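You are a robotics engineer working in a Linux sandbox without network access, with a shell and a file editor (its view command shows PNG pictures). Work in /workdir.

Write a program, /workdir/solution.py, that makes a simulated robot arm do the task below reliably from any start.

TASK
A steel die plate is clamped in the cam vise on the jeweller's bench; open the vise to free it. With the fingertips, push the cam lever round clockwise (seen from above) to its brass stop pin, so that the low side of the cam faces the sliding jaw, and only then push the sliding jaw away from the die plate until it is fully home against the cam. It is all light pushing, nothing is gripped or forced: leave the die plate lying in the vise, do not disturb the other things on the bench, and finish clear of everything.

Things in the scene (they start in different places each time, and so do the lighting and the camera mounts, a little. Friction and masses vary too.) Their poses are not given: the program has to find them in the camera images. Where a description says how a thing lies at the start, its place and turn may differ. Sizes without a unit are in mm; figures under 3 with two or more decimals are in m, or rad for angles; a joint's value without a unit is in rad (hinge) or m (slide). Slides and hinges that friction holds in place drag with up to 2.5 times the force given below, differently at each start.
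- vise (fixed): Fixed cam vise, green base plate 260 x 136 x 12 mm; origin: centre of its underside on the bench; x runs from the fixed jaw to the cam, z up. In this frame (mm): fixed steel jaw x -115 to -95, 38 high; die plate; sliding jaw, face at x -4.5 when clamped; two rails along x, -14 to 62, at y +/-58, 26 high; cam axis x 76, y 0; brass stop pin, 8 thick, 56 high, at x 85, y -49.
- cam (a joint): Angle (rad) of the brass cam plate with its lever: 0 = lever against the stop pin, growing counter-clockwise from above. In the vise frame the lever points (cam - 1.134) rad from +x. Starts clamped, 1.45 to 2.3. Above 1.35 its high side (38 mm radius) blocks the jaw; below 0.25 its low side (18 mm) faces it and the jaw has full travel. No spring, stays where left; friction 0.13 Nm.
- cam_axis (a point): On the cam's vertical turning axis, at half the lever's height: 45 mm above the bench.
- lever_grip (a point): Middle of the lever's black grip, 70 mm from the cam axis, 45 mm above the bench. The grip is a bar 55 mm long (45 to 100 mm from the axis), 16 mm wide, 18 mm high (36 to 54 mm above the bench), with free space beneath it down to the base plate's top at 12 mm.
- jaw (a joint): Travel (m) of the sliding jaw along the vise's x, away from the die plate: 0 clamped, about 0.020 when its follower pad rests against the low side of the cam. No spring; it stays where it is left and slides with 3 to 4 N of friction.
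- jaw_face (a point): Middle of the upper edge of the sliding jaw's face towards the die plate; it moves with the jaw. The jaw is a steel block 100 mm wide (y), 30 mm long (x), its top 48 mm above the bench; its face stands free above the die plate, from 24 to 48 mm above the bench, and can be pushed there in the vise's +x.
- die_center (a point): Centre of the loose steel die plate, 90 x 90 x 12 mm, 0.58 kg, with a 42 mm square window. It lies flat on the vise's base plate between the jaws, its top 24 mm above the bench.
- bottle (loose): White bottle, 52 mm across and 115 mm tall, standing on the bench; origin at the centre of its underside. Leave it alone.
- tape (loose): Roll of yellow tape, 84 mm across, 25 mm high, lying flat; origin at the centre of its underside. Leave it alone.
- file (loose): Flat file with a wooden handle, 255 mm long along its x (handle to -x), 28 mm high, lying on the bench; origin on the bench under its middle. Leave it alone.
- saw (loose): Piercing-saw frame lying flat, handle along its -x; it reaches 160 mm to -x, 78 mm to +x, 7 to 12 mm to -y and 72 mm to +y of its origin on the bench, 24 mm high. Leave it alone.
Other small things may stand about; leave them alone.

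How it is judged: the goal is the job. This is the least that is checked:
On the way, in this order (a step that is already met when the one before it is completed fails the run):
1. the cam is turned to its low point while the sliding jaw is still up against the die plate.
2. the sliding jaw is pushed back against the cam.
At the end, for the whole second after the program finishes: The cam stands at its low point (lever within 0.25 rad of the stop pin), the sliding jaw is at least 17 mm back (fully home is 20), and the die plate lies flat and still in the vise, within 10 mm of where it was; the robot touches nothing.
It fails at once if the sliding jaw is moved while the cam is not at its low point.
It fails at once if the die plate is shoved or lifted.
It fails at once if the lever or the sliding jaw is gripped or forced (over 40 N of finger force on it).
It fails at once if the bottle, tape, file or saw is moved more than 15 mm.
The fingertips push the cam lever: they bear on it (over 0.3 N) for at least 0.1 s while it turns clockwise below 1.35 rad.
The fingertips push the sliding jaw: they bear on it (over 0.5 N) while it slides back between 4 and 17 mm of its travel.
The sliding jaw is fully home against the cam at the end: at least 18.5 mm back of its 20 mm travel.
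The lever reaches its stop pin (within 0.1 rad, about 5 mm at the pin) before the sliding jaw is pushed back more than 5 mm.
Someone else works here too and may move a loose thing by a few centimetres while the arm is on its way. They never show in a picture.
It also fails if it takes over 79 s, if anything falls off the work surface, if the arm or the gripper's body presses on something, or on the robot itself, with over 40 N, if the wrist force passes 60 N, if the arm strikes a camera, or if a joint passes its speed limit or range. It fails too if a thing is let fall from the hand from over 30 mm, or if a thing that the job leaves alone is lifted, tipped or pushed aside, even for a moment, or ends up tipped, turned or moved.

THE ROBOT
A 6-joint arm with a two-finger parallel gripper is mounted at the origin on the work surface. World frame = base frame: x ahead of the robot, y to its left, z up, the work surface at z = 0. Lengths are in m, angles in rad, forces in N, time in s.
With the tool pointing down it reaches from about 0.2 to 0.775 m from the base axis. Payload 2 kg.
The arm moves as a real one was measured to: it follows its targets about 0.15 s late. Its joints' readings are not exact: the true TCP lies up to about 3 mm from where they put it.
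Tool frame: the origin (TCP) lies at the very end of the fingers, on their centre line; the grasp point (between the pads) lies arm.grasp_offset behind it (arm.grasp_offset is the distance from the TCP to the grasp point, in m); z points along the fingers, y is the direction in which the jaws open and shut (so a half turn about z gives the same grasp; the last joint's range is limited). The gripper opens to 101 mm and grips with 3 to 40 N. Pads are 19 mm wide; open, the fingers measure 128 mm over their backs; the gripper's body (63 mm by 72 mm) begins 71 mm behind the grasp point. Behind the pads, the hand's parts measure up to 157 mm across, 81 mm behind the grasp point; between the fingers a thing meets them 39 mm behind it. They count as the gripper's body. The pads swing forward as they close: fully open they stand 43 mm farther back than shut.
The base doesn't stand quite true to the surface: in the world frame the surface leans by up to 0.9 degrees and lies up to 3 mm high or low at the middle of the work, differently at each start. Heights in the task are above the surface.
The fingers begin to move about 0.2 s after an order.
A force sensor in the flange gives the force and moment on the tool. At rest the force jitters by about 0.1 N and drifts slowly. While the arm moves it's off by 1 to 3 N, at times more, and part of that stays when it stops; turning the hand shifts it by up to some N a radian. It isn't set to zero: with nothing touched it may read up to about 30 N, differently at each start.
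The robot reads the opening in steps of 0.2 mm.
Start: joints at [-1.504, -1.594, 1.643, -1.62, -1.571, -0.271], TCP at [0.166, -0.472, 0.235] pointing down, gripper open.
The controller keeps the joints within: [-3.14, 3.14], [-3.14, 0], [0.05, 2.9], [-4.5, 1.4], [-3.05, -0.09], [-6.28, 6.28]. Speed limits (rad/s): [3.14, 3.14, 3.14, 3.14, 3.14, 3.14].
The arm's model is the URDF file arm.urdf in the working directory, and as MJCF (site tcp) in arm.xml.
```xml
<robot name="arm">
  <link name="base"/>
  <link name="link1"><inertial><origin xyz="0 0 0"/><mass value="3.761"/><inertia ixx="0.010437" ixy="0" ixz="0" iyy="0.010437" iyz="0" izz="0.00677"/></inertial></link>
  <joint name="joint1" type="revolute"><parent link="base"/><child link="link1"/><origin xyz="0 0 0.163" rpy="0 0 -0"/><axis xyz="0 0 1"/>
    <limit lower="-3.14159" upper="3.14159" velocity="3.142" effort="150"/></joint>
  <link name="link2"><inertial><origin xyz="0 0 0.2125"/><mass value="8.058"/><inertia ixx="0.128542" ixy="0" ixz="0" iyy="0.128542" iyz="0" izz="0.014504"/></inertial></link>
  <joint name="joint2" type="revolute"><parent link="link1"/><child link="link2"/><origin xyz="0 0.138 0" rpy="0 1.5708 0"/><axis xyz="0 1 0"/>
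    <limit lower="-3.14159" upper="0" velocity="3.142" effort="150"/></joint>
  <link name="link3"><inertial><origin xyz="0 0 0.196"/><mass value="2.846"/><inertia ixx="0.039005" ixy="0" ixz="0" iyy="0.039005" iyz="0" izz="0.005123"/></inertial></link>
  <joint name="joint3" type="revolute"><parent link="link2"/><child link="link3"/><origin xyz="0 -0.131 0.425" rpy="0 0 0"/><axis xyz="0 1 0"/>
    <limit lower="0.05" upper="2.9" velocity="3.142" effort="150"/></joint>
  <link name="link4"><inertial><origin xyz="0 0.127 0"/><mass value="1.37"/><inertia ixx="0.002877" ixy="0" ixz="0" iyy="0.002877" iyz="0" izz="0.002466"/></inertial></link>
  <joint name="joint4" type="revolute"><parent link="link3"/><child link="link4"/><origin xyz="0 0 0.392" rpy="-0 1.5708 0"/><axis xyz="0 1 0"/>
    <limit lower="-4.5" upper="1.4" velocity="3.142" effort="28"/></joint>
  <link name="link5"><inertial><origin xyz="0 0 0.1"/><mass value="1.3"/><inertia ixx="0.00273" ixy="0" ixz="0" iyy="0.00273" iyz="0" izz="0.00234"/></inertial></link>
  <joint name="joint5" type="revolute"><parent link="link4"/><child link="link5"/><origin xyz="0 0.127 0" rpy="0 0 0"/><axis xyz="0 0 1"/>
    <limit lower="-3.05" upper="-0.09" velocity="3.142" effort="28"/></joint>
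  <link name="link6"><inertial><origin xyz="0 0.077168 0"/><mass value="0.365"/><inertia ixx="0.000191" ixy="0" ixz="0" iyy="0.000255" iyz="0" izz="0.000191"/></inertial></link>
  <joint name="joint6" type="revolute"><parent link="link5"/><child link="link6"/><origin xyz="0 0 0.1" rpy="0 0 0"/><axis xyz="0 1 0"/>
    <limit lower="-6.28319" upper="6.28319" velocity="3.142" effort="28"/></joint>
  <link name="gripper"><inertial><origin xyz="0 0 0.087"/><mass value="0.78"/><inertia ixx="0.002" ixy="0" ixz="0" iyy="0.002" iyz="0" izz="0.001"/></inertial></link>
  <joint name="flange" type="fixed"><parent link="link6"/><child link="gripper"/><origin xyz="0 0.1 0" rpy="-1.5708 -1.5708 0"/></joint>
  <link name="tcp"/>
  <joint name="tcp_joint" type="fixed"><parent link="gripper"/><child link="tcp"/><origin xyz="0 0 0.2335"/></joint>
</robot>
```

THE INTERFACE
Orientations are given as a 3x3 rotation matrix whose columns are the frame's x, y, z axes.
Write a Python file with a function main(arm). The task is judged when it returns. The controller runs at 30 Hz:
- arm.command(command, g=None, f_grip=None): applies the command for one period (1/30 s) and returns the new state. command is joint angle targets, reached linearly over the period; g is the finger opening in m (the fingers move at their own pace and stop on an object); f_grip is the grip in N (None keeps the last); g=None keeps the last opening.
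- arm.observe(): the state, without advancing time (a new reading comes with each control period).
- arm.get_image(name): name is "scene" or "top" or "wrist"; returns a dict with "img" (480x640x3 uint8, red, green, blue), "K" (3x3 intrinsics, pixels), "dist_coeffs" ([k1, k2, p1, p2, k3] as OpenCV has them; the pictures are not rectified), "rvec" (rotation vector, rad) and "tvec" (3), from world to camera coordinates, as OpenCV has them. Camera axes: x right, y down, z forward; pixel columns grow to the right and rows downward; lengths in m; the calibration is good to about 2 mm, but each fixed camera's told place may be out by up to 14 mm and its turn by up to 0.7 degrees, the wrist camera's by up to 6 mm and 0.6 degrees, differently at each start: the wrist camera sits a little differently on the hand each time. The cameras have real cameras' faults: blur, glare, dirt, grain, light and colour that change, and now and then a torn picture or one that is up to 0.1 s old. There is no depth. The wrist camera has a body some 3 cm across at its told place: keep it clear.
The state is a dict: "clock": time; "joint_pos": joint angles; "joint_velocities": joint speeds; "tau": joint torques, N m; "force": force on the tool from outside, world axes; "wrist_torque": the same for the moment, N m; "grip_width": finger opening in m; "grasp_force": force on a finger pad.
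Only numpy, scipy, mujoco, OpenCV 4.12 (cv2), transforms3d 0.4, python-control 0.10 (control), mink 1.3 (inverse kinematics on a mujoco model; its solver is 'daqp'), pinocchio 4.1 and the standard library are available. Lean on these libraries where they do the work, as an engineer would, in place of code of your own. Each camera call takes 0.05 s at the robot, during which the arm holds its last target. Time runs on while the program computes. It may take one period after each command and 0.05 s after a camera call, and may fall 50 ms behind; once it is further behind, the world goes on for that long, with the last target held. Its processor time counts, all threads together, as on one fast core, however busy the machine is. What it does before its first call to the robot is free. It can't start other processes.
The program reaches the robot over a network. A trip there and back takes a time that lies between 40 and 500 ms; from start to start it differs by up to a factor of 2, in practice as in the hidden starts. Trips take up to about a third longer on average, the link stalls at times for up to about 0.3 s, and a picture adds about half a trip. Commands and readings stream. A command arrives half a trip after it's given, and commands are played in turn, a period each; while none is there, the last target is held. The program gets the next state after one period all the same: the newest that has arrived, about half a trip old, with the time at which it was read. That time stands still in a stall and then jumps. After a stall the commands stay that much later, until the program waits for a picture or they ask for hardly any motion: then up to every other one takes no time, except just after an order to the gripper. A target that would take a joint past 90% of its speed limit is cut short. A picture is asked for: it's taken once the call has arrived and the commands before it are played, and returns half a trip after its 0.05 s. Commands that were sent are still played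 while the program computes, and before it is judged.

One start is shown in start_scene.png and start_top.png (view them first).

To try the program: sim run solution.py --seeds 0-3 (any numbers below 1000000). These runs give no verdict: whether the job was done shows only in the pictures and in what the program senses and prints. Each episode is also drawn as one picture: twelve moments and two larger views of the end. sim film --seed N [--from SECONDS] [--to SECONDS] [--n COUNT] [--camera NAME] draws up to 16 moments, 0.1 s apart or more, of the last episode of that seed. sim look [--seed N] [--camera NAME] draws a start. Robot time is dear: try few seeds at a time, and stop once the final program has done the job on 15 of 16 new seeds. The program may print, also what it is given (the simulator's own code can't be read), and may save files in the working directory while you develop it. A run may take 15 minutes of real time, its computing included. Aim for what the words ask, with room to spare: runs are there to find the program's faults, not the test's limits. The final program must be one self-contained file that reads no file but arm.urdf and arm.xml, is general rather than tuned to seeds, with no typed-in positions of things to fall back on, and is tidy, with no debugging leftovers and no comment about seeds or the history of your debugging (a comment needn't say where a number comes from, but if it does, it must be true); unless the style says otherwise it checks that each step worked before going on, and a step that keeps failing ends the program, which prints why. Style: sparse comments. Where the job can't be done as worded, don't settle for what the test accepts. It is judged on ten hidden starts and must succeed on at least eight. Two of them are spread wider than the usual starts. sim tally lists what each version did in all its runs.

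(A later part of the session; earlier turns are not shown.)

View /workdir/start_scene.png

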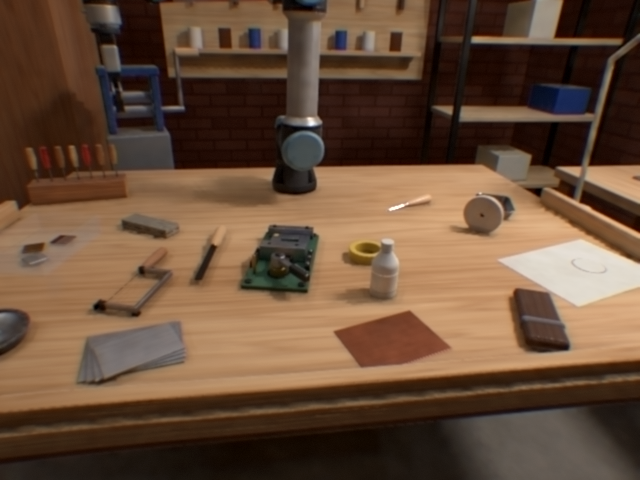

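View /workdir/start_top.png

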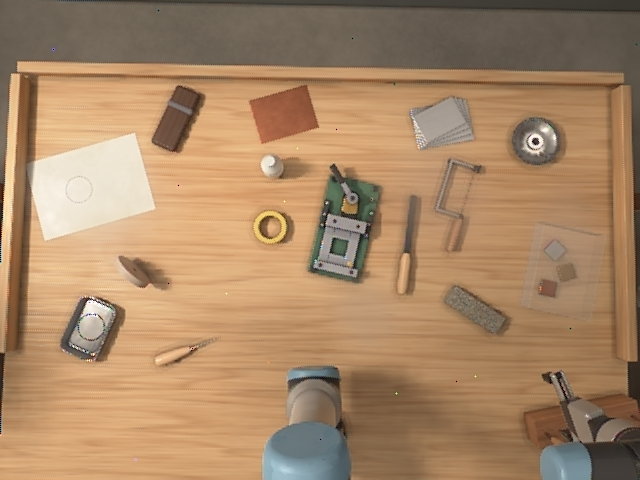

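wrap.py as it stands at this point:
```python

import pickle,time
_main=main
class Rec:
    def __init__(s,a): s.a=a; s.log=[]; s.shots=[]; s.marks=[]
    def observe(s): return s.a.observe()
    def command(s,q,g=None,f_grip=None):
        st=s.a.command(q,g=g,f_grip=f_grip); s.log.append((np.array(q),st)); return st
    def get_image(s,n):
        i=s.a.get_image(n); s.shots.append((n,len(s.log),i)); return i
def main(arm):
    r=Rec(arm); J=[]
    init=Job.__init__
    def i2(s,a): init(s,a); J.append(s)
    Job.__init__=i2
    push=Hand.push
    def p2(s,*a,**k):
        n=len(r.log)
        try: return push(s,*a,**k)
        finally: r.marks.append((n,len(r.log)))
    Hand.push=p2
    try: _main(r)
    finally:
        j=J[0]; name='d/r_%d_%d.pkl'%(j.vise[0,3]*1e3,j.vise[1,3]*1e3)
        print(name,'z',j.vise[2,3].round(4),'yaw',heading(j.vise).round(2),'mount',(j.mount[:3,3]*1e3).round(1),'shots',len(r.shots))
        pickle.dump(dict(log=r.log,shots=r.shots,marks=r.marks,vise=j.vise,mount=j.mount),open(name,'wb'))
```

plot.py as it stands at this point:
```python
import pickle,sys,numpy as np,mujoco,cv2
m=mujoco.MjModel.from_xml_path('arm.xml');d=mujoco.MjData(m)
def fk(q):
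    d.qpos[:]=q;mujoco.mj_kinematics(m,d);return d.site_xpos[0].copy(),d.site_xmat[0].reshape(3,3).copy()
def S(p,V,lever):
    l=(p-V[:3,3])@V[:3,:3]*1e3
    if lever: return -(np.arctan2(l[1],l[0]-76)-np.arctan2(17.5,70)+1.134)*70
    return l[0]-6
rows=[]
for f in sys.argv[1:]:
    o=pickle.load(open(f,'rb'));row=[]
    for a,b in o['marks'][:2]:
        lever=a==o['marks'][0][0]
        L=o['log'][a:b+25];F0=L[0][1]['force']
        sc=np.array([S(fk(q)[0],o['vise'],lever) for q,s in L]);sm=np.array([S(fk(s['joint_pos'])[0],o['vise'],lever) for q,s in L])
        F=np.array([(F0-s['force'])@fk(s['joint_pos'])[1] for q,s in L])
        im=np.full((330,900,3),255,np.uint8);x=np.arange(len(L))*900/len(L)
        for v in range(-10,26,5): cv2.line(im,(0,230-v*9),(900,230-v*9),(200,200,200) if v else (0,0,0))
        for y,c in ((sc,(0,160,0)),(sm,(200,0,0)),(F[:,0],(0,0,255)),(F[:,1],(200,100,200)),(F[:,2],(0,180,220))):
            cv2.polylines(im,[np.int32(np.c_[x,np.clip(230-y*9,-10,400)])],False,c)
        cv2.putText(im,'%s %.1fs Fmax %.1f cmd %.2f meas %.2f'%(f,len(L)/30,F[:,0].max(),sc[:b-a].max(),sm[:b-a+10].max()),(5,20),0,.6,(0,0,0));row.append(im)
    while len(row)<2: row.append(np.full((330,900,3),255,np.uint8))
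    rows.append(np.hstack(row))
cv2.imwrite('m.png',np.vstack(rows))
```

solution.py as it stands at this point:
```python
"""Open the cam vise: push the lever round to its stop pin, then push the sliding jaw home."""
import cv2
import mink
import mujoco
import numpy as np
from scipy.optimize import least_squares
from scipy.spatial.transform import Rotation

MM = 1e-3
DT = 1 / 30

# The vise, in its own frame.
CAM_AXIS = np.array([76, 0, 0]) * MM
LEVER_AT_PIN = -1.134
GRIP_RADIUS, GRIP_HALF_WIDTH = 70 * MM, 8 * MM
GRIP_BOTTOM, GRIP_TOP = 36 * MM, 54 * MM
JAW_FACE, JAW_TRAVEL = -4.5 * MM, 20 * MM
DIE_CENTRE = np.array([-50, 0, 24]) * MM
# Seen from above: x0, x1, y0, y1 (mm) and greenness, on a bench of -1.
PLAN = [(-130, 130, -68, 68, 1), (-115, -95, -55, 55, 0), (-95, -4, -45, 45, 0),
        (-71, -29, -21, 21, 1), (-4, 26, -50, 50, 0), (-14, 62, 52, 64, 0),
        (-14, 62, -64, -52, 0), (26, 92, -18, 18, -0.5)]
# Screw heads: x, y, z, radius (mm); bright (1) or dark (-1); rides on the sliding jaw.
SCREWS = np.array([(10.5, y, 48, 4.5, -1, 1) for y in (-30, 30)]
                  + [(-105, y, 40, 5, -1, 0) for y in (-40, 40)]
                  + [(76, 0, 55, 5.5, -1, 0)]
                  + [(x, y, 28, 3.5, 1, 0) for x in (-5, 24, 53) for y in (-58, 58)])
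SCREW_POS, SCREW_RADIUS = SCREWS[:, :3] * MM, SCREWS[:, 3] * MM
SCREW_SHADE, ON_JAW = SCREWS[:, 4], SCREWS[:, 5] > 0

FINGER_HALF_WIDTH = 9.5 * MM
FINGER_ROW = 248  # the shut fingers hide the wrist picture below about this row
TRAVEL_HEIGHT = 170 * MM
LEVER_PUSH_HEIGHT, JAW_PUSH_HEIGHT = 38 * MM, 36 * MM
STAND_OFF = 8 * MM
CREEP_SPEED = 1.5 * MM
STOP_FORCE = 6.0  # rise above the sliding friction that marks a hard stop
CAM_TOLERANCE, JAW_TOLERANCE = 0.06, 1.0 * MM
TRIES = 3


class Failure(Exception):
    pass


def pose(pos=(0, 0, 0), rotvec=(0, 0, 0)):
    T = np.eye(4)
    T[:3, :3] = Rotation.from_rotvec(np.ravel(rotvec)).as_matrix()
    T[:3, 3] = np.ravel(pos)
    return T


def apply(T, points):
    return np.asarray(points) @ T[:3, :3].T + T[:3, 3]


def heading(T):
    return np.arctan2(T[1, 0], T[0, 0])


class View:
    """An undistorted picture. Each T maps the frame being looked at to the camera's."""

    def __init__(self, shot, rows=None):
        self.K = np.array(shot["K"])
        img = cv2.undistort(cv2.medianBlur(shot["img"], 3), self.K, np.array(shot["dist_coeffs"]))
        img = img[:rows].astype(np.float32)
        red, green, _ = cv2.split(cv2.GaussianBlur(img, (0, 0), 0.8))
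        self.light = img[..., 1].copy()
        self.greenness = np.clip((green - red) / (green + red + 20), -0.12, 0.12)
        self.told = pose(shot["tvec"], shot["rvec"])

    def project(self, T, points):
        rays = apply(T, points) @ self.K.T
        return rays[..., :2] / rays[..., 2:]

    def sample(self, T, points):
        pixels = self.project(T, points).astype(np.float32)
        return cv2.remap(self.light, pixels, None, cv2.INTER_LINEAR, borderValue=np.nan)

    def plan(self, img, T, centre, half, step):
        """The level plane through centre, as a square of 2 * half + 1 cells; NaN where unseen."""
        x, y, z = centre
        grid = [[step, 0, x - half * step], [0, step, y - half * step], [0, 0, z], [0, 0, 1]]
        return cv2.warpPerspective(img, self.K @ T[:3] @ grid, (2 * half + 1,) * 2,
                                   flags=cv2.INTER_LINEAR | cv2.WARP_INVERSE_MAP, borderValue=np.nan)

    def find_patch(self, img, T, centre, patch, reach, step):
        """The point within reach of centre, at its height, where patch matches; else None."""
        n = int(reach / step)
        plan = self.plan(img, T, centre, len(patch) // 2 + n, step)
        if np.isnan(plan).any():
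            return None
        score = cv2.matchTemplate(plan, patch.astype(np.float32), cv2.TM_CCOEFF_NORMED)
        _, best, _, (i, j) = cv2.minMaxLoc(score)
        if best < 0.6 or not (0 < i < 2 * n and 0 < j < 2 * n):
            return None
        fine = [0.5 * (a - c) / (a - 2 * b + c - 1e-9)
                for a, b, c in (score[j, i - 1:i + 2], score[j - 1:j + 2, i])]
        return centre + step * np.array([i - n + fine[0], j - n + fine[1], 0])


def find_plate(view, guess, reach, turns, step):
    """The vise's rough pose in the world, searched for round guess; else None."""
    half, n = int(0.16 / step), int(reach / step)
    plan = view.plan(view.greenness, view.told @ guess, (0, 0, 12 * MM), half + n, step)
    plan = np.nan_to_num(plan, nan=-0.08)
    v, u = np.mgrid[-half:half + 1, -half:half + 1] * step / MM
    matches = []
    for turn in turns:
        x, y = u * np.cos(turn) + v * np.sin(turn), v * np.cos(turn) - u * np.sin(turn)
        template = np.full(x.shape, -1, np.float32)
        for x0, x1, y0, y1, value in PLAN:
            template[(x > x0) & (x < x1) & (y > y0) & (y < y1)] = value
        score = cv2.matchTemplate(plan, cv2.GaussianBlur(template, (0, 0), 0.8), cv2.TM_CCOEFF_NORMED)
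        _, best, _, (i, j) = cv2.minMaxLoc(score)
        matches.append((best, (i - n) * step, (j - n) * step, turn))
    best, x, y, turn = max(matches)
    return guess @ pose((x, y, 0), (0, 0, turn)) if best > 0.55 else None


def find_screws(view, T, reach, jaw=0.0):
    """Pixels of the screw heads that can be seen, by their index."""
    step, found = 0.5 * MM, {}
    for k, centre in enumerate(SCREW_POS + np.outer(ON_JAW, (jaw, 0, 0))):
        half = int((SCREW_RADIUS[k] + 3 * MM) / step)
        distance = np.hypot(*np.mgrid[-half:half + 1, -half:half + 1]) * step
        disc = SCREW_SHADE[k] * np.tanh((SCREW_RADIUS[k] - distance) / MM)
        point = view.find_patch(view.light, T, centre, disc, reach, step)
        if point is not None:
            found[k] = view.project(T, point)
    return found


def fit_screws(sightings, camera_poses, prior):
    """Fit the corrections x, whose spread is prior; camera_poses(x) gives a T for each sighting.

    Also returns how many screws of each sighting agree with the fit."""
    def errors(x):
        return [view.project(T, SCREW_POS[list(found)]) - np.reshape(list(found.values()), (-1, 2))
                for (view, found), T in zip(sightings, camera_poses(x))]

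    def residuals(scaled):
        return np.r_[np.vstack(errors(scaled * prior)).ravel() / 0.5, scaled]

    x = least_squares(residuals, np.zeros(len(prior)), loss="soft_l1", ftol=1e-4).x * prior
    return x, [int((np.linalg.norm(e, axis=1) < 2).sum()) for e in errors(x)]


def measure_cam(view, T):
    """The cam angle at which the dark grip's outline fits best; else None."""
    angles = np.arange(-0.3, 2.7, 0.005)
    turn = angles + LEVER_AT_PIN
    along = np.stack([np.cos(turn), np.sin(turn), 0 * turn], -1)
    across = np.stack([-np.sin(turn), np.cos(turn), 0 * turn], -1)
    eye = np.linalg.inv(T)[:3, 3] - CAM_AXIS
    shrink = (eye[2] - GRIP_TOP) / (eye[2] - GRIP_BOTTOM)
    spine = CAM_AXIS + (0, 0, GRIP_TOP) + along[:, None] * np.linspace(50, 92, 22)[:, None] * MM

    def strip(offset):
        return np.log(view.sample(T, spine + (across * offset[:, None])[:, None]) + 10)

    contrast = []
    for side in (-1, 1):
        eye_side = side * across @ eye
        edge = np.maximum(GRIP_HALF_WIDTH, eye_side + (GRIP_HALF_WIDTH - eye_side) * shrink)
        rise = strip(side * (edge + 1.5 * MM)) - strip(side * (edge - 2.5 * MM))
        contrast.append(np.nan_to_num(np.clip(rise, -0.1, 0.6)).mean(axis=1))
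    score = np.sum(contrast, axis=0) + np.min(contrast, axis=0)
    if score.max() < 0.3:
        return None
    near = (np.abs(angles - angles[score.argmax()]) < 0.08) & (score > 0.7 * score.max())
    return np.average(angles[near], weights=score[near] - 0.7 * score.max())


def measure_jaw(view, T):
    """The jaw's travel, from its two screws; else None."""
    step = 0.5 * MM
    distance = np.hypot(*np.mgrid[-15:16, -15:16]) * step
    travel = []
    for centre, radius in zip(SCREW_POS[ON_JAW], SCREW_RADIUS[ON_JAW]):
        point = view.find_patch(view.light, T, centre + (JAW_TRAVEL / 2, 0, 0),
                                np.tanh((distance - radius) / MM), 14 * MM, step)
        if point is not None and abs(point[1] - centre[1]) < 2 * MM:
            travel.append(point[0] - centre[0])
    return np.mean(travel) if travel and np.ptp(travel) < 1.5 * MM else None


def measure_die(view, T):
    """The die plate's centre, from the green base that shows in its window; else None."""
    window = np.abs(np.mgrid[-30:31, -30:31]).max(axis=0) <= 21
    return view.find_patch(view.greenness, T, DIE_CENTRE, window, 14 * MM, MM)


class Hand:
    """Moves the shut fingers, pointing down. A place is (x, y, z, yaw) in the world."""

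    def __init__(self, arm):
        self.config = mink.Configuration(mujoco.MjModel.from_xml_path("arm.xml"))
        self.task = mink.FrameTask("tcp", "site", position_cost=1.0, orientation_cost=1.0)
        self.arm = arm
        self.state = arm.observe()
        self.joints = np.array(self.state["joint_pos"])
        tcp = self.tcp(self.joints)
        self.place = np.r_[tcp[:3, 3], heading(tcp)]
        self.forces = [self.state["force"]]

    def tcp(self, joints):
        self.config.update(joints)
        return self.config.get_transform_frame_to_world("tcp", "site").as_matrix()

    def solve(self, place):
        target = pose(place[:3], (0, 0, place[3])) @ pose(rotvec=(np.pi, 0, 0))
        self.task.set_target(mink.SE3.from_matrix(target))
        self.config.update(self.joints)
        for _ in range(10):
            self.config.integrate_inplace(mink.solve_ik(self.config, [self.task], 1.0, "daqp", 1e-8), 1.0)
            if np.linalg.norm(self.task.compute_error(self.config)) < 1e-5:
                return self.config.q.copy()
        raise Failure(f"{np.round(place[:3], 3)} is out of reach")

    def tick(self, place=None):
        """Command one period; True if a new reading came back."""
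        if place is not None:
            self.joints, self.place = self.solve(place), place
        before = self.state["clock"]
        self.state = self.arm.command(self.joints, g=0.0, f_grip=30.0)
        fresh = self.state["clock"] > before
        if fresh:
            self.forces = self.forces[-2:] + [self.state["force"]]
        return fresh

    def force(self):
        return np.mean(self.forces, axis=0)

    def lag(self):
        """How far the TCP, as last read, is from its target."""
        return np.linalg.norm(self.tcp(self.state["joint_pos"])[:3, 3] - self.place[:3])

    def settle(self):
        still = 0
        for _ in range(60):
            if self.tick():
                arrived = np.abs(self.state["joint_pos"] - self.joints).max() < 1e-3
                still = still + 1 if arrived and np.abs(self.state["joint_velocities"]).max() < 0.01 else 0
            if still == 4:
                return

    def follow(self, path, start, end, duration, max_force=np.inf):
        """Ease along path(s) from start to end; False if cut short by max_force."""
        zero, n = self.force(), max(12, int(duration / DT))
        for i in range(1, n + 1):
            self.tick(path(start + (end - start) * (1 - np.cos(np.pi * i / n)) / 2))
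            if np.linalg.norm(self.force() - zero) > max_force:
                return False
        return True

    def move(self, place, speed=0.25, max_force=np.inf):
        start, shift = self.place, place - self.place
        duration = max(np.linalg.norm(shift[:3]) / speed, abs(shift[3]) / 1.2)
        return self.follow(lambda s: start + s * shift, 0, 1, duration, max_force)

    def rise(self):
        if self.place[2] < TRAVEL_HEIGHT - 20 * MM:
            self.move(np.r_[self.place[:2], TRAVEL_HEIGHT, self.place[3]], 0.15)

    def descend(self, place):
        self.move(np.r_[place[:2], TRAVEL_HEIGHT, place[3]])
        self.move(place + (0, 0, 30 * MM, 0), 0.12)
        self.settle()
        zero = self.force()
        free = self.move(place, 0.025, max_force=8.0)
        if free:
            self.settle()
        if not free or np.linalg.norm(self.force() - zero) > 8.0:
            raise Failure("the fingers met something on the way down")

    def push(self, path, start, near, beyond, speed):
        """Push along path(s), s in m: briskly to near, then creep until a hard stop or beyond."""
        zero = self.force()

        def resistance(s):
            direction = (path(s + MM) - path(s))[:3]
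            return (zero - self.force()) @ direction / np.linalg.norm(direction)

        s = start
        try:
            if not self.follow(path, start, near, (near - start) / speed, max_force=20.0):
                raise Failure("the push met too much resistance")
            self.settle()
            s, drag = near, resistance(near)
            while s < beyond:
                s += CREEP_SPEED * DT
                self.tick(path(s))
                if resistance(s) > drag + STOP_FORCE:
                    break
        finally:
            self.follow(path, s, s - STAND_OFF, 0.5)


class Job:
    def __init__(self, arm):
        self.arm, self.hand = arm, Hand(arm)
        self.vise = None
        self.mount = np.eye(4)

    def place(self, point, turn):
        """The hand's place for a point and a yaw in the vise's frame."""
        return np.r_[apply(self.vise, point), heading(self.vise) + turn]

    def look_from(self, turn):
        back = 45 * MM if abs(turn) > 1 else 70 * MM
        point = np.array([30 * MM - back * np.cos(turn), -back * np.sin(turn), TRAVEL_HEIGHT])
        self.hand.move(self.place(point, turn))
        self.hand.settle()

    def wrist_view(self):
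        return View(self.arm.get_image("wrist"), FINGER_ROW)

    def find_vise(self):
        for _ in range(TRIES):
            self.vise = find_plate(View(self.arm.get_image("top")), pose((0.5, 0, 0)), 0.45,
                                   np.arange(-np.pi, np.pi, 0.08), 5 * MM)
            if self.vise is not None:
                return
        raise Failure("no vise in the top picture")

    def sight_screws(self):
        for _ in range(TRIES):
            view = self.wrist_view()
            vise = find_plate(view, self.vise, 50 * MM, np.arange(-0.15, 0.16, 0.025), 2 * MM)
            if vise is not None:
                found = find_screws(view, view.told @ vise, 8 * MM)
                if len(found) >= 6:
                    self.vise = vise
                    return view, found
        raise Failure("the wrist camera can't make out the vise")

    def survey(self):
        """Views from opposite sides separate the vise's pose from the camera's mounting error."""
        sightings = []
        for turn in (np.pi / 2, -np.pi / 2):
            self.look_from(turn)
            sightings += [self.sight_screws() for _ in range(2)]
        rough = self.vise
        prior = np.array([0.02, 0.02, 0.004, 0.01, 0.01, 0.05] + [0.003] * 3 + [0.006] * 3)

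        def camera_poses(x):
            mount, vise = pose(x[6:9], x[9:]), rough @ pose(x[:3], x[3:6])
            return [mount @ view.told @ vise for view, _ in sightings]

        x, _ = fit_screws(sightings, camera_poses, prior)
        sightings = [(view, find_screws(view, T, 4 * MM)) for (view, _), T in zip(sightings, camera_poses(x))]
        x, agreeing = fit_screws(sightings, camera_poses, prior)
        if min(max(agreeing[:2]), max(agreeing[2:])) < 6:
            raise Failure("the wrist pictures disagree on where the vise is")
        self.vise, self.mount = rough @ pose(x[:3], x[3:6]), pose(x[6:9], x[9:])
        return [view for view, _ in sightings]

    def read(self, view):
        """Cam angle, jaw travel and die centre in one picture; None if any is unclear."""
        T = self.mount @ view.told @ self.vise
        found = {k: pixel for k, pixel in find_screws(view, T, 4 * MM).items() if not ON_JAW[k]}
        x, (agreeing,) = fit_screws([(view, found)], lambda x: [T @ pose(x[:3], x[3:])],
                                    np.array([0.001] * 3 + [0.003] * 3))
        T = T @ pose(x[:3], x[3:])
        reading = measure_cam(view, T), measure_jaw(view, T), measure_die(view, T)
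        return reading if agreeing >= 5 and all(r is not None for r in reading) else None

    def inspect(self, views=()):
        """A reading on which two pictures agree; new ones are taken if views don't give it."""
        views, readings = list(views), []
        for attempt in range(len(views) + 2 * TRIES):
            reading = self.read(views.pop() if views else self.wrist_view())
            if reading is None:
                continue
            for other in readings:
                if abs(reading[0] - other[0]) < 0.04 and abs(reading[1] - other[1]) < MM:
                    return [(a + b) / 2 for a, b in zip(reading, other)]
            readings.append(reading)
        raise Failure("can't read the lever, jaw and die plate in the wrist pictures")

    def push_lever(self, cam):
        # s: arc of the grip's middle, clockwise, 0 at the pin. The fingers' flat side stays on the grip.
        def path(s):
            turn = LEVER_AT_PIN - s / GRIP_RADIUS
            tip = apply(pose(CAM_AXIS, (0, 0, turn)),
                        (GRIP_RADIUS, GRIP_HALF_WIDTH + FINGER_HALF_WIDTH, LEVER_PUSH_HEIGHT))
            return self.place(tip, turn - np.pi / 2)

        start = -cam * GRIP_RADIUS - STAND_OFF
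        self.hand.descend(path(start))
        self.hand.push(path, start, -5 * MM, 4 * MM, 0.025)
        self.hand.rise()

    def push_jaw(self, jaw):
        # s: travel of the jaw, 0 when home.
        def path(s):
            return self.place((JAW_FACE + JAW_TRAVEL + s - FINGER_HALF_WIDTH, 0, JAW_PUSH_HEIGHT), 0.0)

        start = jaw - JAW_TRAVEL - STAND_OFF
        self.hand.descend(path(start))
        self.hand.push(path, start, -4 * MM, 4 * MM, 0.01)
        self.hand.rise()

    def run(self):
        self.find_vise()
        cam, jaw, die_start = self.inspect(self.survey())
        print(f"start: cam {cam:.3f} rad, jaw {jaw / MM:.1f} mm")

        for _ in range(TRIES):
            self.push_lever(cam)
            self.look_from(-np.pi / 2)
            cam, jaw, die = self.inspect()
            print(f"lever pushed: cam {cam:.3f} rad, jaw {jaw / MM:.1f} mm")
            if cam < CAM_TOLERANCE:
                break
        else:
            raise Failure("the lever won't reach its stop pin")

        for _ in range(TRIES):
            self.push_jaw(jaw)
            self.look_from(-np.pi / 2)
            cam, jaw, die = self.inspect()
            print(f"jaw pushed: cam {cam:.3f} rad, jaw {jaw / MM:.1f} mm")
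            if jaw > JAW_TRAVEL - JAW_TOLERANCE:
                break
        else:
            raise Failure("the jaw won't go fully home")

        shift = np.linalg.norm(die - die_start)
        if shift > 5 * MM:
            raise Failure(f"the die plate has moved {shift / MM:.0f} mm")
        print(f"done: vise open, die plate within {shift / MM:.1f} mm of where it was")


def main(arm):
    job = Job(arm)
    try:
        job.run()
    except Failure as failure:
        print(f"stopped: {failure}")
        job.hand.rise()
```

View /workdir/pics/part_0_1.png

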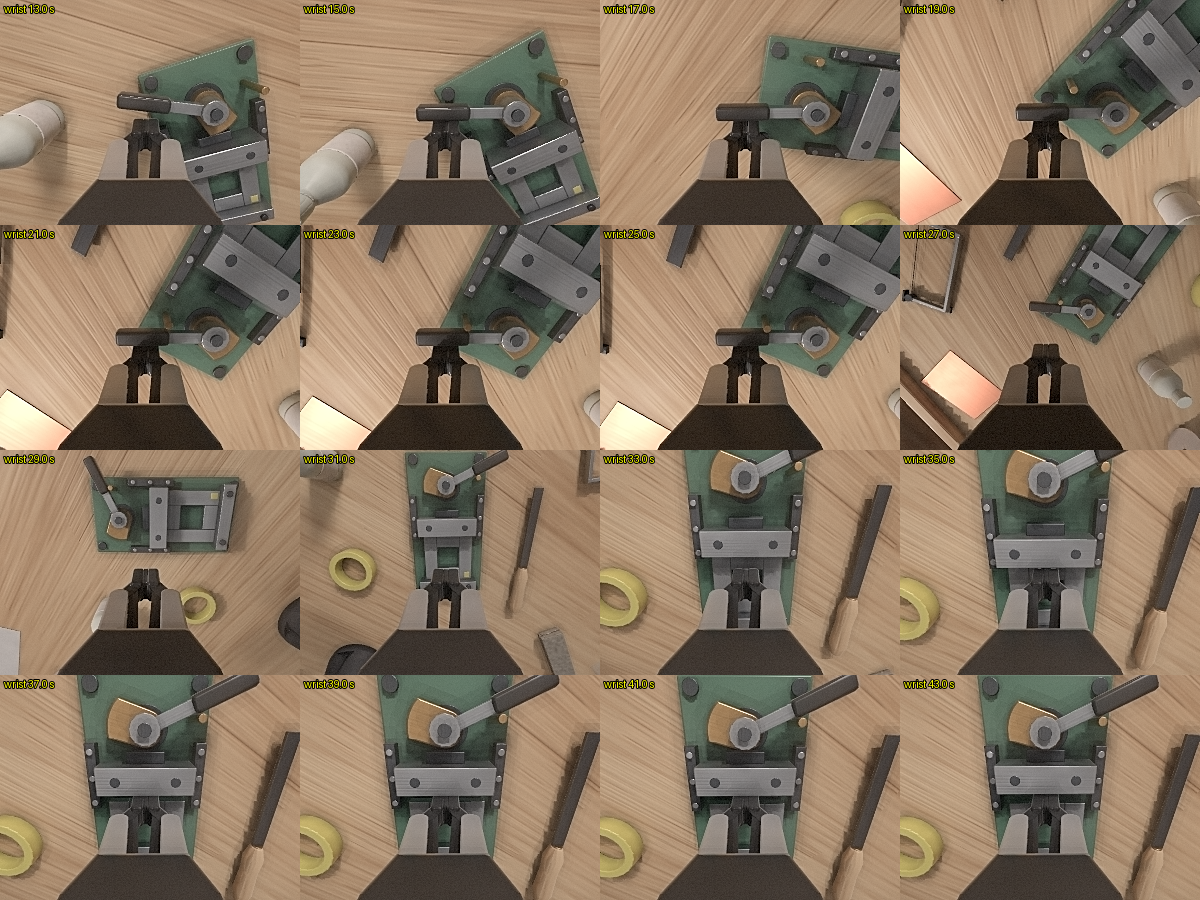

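```bash
cd /workdir; python3 - <<'E'
s=open('solution.py').read()
def rep(a,b):
    global s
    assert s.count(a)==1,a
    s=s.replace(a,b)
def between(a,b,new):
    global s
    i=s.index(a); j=s.index(b,i); s=s[:i]+new+s[j:]
rep("CREEP_SPEED = 1.5 * MM\nSTOP_FORCE = 6.0","CREEP_SPEED, CREEP_FROM, CREEP_TO = 1.0 * MM, -3 * MM, 4 * MM\nSTOP_FORCE = 3.5")
rep("TRIES = 3\n","TRIES = 3\n# Where along the vise the camera goes on each try, in case of glare or dirt on the lens.\nVIEWPOINTS = (30 * MM, -10 * MM, 70 * MM)\n")
rep("""        self.forces = [self.state["force"]]
""","""        self.forces = [self.state["force"]]
        self.turning_bias = np.zeros(3)
""")
rep("f_grip=30.0","f_grip=15.0")
between("    def force(self):","    def settle(self):",'''    def orientation(self):
        return self.tcp(self.state["joint_pos"])[:3, :3]

    def force(self):
        return np.mean(self.forces, axis=0) - self.orientation() @ self.turning_bias

    def cancel_turning_bias(self, opposite_force):
        """Part of the sensor's offset turns with the hand; a reading half a turn away reveals it."""
        self.turning_bias += self.orientation().T @ (self.force() - opposite_force) / 2

''')
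rep(".max() < 1e-3",".max() < 4e-3")
between("    def push(self, path","class Job:",'''    def push(self, path, start, speed):
        """Push along path(s), where a hard stop is due at s = 0 m; True if it was felt."""
        self.descend(path(start))
        if not self.follow(path, start, CREEP_FROM, (CREEP_FROM - start) / speed, max_force=20.0):
            self.back_off(path(start) if start > CREEP_FROM - STAND_OFF else None)
        return True


''')
between("    def push(self, path","class Job:",'''    def push(self, path, start, speed):
        """Push along path(s), where a hard stop is due at s = 0 m; True if it was felt."""
        self.descend(path(start))
        s = self.follow(path, start, CREEP_FROM, (CREEP_FROM - start) / speed, max_force=20.0)
        stopped = False
        if s == CREEP_FROM:
            self.settle()
            sliding = self.force()
            direction = (path(MM / 2) - path(-MM / 2))[:3] / MM
            while s < CREEP_TO and not stopped:
                s += CREEP_SPEED * DT
                self.tick(path(s))
                stopped = (sliding - self.force()) @ direction > STOP_FORCE
        self.follow(path, s, max(start, s - STAND_OFF), 0.5)
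        self.rise()
        return stopped


''')
between("    def follow(self","    def rise(self",'''    def follow(self, path, start, end, duration, max_force=np.inf):
        """Ease along path(s) from start to end, unless max_force cuts it short; returns the last s."""
        zero = self.force()
        for phase in np.linspace(0, np.pi, max(12, int(duration / DT)) + 1)[1:]:
            s = start + (end - start) * (1 - np.cos(phase)) / 2
            self.tick(path(s))
            if np.linalg.norm(self.force() - zero) > max_force:
                return s
        return end

    def move(self, place, speed=0.25, max_force=np.inf):
        start, shift = self.place, place - self.place
        duration = max(np.linalg.norm(shift[:3]) / speed, abs(shift[3]) / 1.2)
        return self.follow(lambda s: start + s * shift, 0, 1, duration, max_force) == 1

''')
between("    def look_from(self","    def wrist_view",'''    def look_from(self, side, along):
        """Put the camera over the vise's +y (side 1) or -y (side -1) edge, looking across it."""
        self.hand.move(self.place((along, -side * 40 * MM, TRAVEL_HEIGHT), side * np.pi / 2))
        self.hand.settle()

''')
between("    def sight_screws(self","        rough = self.vise",'''    def sight_screws(self, side):
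        sightings = []
        for along in VIEWPOINTS:
            self.look_from(side, along)
            for view in (self.wrist_view(), self.wrist_view()):
                vise = find_plate(view, self.vise, 50 * MM, np.arange(-0.15, 0.16, 0.025), 2 * MM)
                if vise is None:
                    continue
                self.vise = vise
                found = find_screws(view, view.told @ vise, 8 * MM)
                if len(found) >= 7:
                    sightings.append((view, found))
                if len(sightings) == 2:
                    return sightings
        raise Failure("the wrist camera can't make out the vise")

    def survey(self):
        """Views from opposite sides separate the vise's pose from the camera's mounting error."""
        sightings = self.sight_screws(1)
        opposite_force = self.hand.force()
        sightings += self.sight_screws(-1)
        self.hand.cancel_turning_bias(opposite_force)
''')
between("    def inspect(self","    def push_lever",'''    def new_views(self):
        for along in VIEWPOINTS:
            self.look_from(-1, along)
            for _ in range(2):
                yield self.wrist_view()

    def inspect(self, views=()):
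        """A reading on which two pictures agree; new ones are taken if views don't give it."""
        readings = []
        for view in chain(views, self.new_views()):
            reading = self.read(view)
            if reading is None:
                continue
            for other in readings:
                if abs(reading[0] - other[0]) < 0.04 and abs(reading[1] - other[1]) < MM:
                    return [(a + b) / 2 for a, b in zip(reading, other)]
            readings.append(reading)
        raise Failure("can't read the lever, jaw and die plate in the wrist pictures")

''')
rep("import cv2\n","from itertools import chain\n\nimport cv2\n")
between("        start = -cam * GRIP","    def push_jaw",'''        return self.hand.push(path, -cam * GRIP_RADIUS - STAND_OFF, 0.025)

''')
between("        start = jaw - JAW_TRAVEL","        shift = np.linalg.norm(die",'''        return self.hand.push(path, jaw - JAW_TRAVEL - STAND_OFF, 0.01)

    def run(self):
        self.find_vise()
        cam, jaw, die_start = self.inspect(self.survey())
        print(f"start: cam {cam:.3f} rad, jaw {jaw / MM:.1f} mm")

        for _ in range(TRIES):
            stopped = self.push_lever(cam)
            cam, jaw, die = self.inspect()
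            print(f"lever pushed: cam {cam:.3f} rad, jaw {jaw / MM:.1f} mm, stop felt: {stopped}")
            if stopped and cam < CAM_TOLERANCE:
                break
        else:
            raise Failure("the lever won't reach its stop pin")

        jaw_start = jaw
        for _ in range(TRIES):
            stopped = self.push_jaw(jaw)
            cam, jaw, die = self.inspect()
            print(f"jaw pushed: cam {cam:.3f} rad, jaw {jaw / MM:.1f} mm, stop felt: {stopped}")
            if stopped and jaw - jaw_start > JAW_TRAVEL - JAW_TOLERANCE:
                break
        else:
            raise Failure("the jaw won't go fully home")

''')
open('solution.py','w').write(s)
w=open('wrap.py').read()
w=w.replace("    try: _main(r)\n","    try: _main(r); r.get_image('top')\n")
w=w.replace("""    push=Hand.push
""","""    push=Hand.push; desc=Hand.descend; N=[0]
    def d2(s,*a):
        desc(s,*a); N[0]=len(r.log)
    Hand.descend=d2
""").replace("r.marks.append((n,","r.marks.append((N[0],").replace("mount=j.mount)","mount=j.mount,bias=j.hand.turning_bias)")
open('wrap.py','w').write(w)
p=open('plot.py').read()
p=p.replace("F0=L[0][1]['force']","b0=o['bias'];F0=L[0][1]['force']-fk(L[0][1]['joint_pos'])[1]@b0").replace("@fk(s['joint_pos'])[1] for q,s in L])","@fk(s['joint_pos'])[1]+b0 for q,s in L])").replace("b+25","b")
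open('plot.py','w').write(p)
E
rm d/r_*; cat solution.py wrap.py > dev.py; sim run dev.py --seeds 3-7; python3 plot.py d/r_*
```

View /workdir/m.png

```text
seed 3: ran (47.05 s, 0.07 s of it while the program computed)
  peaks (forces smoothed over 0.04 s; joint_speed as a share of its limit): {'wrist_N': 12.62, 'joint_speed': 0.63}
  printed:
    start: cam 2.203 rad, jaw 0.1 mm
    lever pushed: cam -0.003 rad, jaw 0.1 mm, stop felt: True
    jaw pushed: cam -0.003 rad, jaw 20.5 mm, stop felt: True
    done: vise open, die plate within 1.5 mm of where it was
    d/r_523_-170.pkl z -0.0001 yaw 0.07 mount [ 0.5 -0.3 -0.1] shots 10
seed 4: ran (43.74 s, 0.06 s of it while the program computed)
  peaks (forces smoothed over 0.04 s; joint_speed as a share of its limit): {'wrist_N': 13.79, 'joint_speed': 0.63}
  printed:
    start: cam 1.874 rad, jaw 0.2 mm
    lever pushed: cam 0.004 rad, jaw 0.4 mm, stop felt: True
    jaw pushed: cam 0.002 rad, jaw 20.6 mm, stop felt: True
    done: vise open, die plate within 2.1 mm of where it was
    d/r_513_42.pkl z -0.0007 yaw -0.26 mount [ 0.6 -1.3 -0.1] shots 10
seed 5: ran (45.8 s, 0.07 s of it while the program computed)
  peaks (forces smoothed over 0.04 s; joint_speed as a share of its limit): {'wrist_N': 18.08, 'joint_speed': 0.62}
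  printed:
    start: cam 2.028 rad, jaw 0.1 mm
    lever pushed: cam -0.003 rad, jaw 0.1 mm, stop felt: True
    jaw pushed: cam -0.003 rad, jaw 20.5 mm, stop felt: True
    done: vise open, die plate within 1.0 mm of where it was
    d/r_566_-52.pkl z -0.0022 yaw -0.38 mount [ 1.6 -4.4  0.2] shots 10
seed 6: ran (43.12 s, 0.07 s of it while the program computed)
  peaks (forces smoothed over 0.04 s; joint_speed as a share of its limit): {'wrist_N': 15.85, 'joint_speed': 0.62}
  printed:
    start: cam 2.093 rad, jaw 0.5 mm
    lever pushed: cam 0.006 rad, jaw 0.4 mm, stop felt: True
    jaw pushed: cam 0.006 rad, jaw 20.8 mm, stop felt: True
    done: vise open, die plate within 1.7 mm of where it was
    d/r_584_-121.pkl z 0.004 yaw -0.25 mount [ 2.3  0.7 -1.6] shots 10
seed 7: ran (42.76 s, 0.09 s of it while the program computed)
  peaks (forces smoothed over 0.04 s; joint_speed as a share of its limit): {'wrist_N': 15.92, 'joint_speed': 0.62}
  printed:
    start: cam 1.472 rad, jaw 0.3 mm
    lever pushed: cam 0.006 rad, jaw 0.5 mm, stop felt: True
    jaw pushed: cam 0.005 rad, jaw 20.9 mm, stop felt: True
    done: vise open, die plate within 1.3 mm of where it was
    d/r_527_30.pkl z 0.0017 yaw -0.7 mount [-0.8  0.8 -0.7] shots 10
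seed 3 drawn, picture: /workdir/pics/film_11_3.png
seed 4 drawn, picture: /workdir/pics/film_11_4.png
seed 5 drawn, picture: /workdir/pics/film_11_5.png
seed 6 drawn, picture: /workdir/pics/film_11_6.png
seed 7 drawn, picture: /workdir/pics/film_11_7.png
5 run
```

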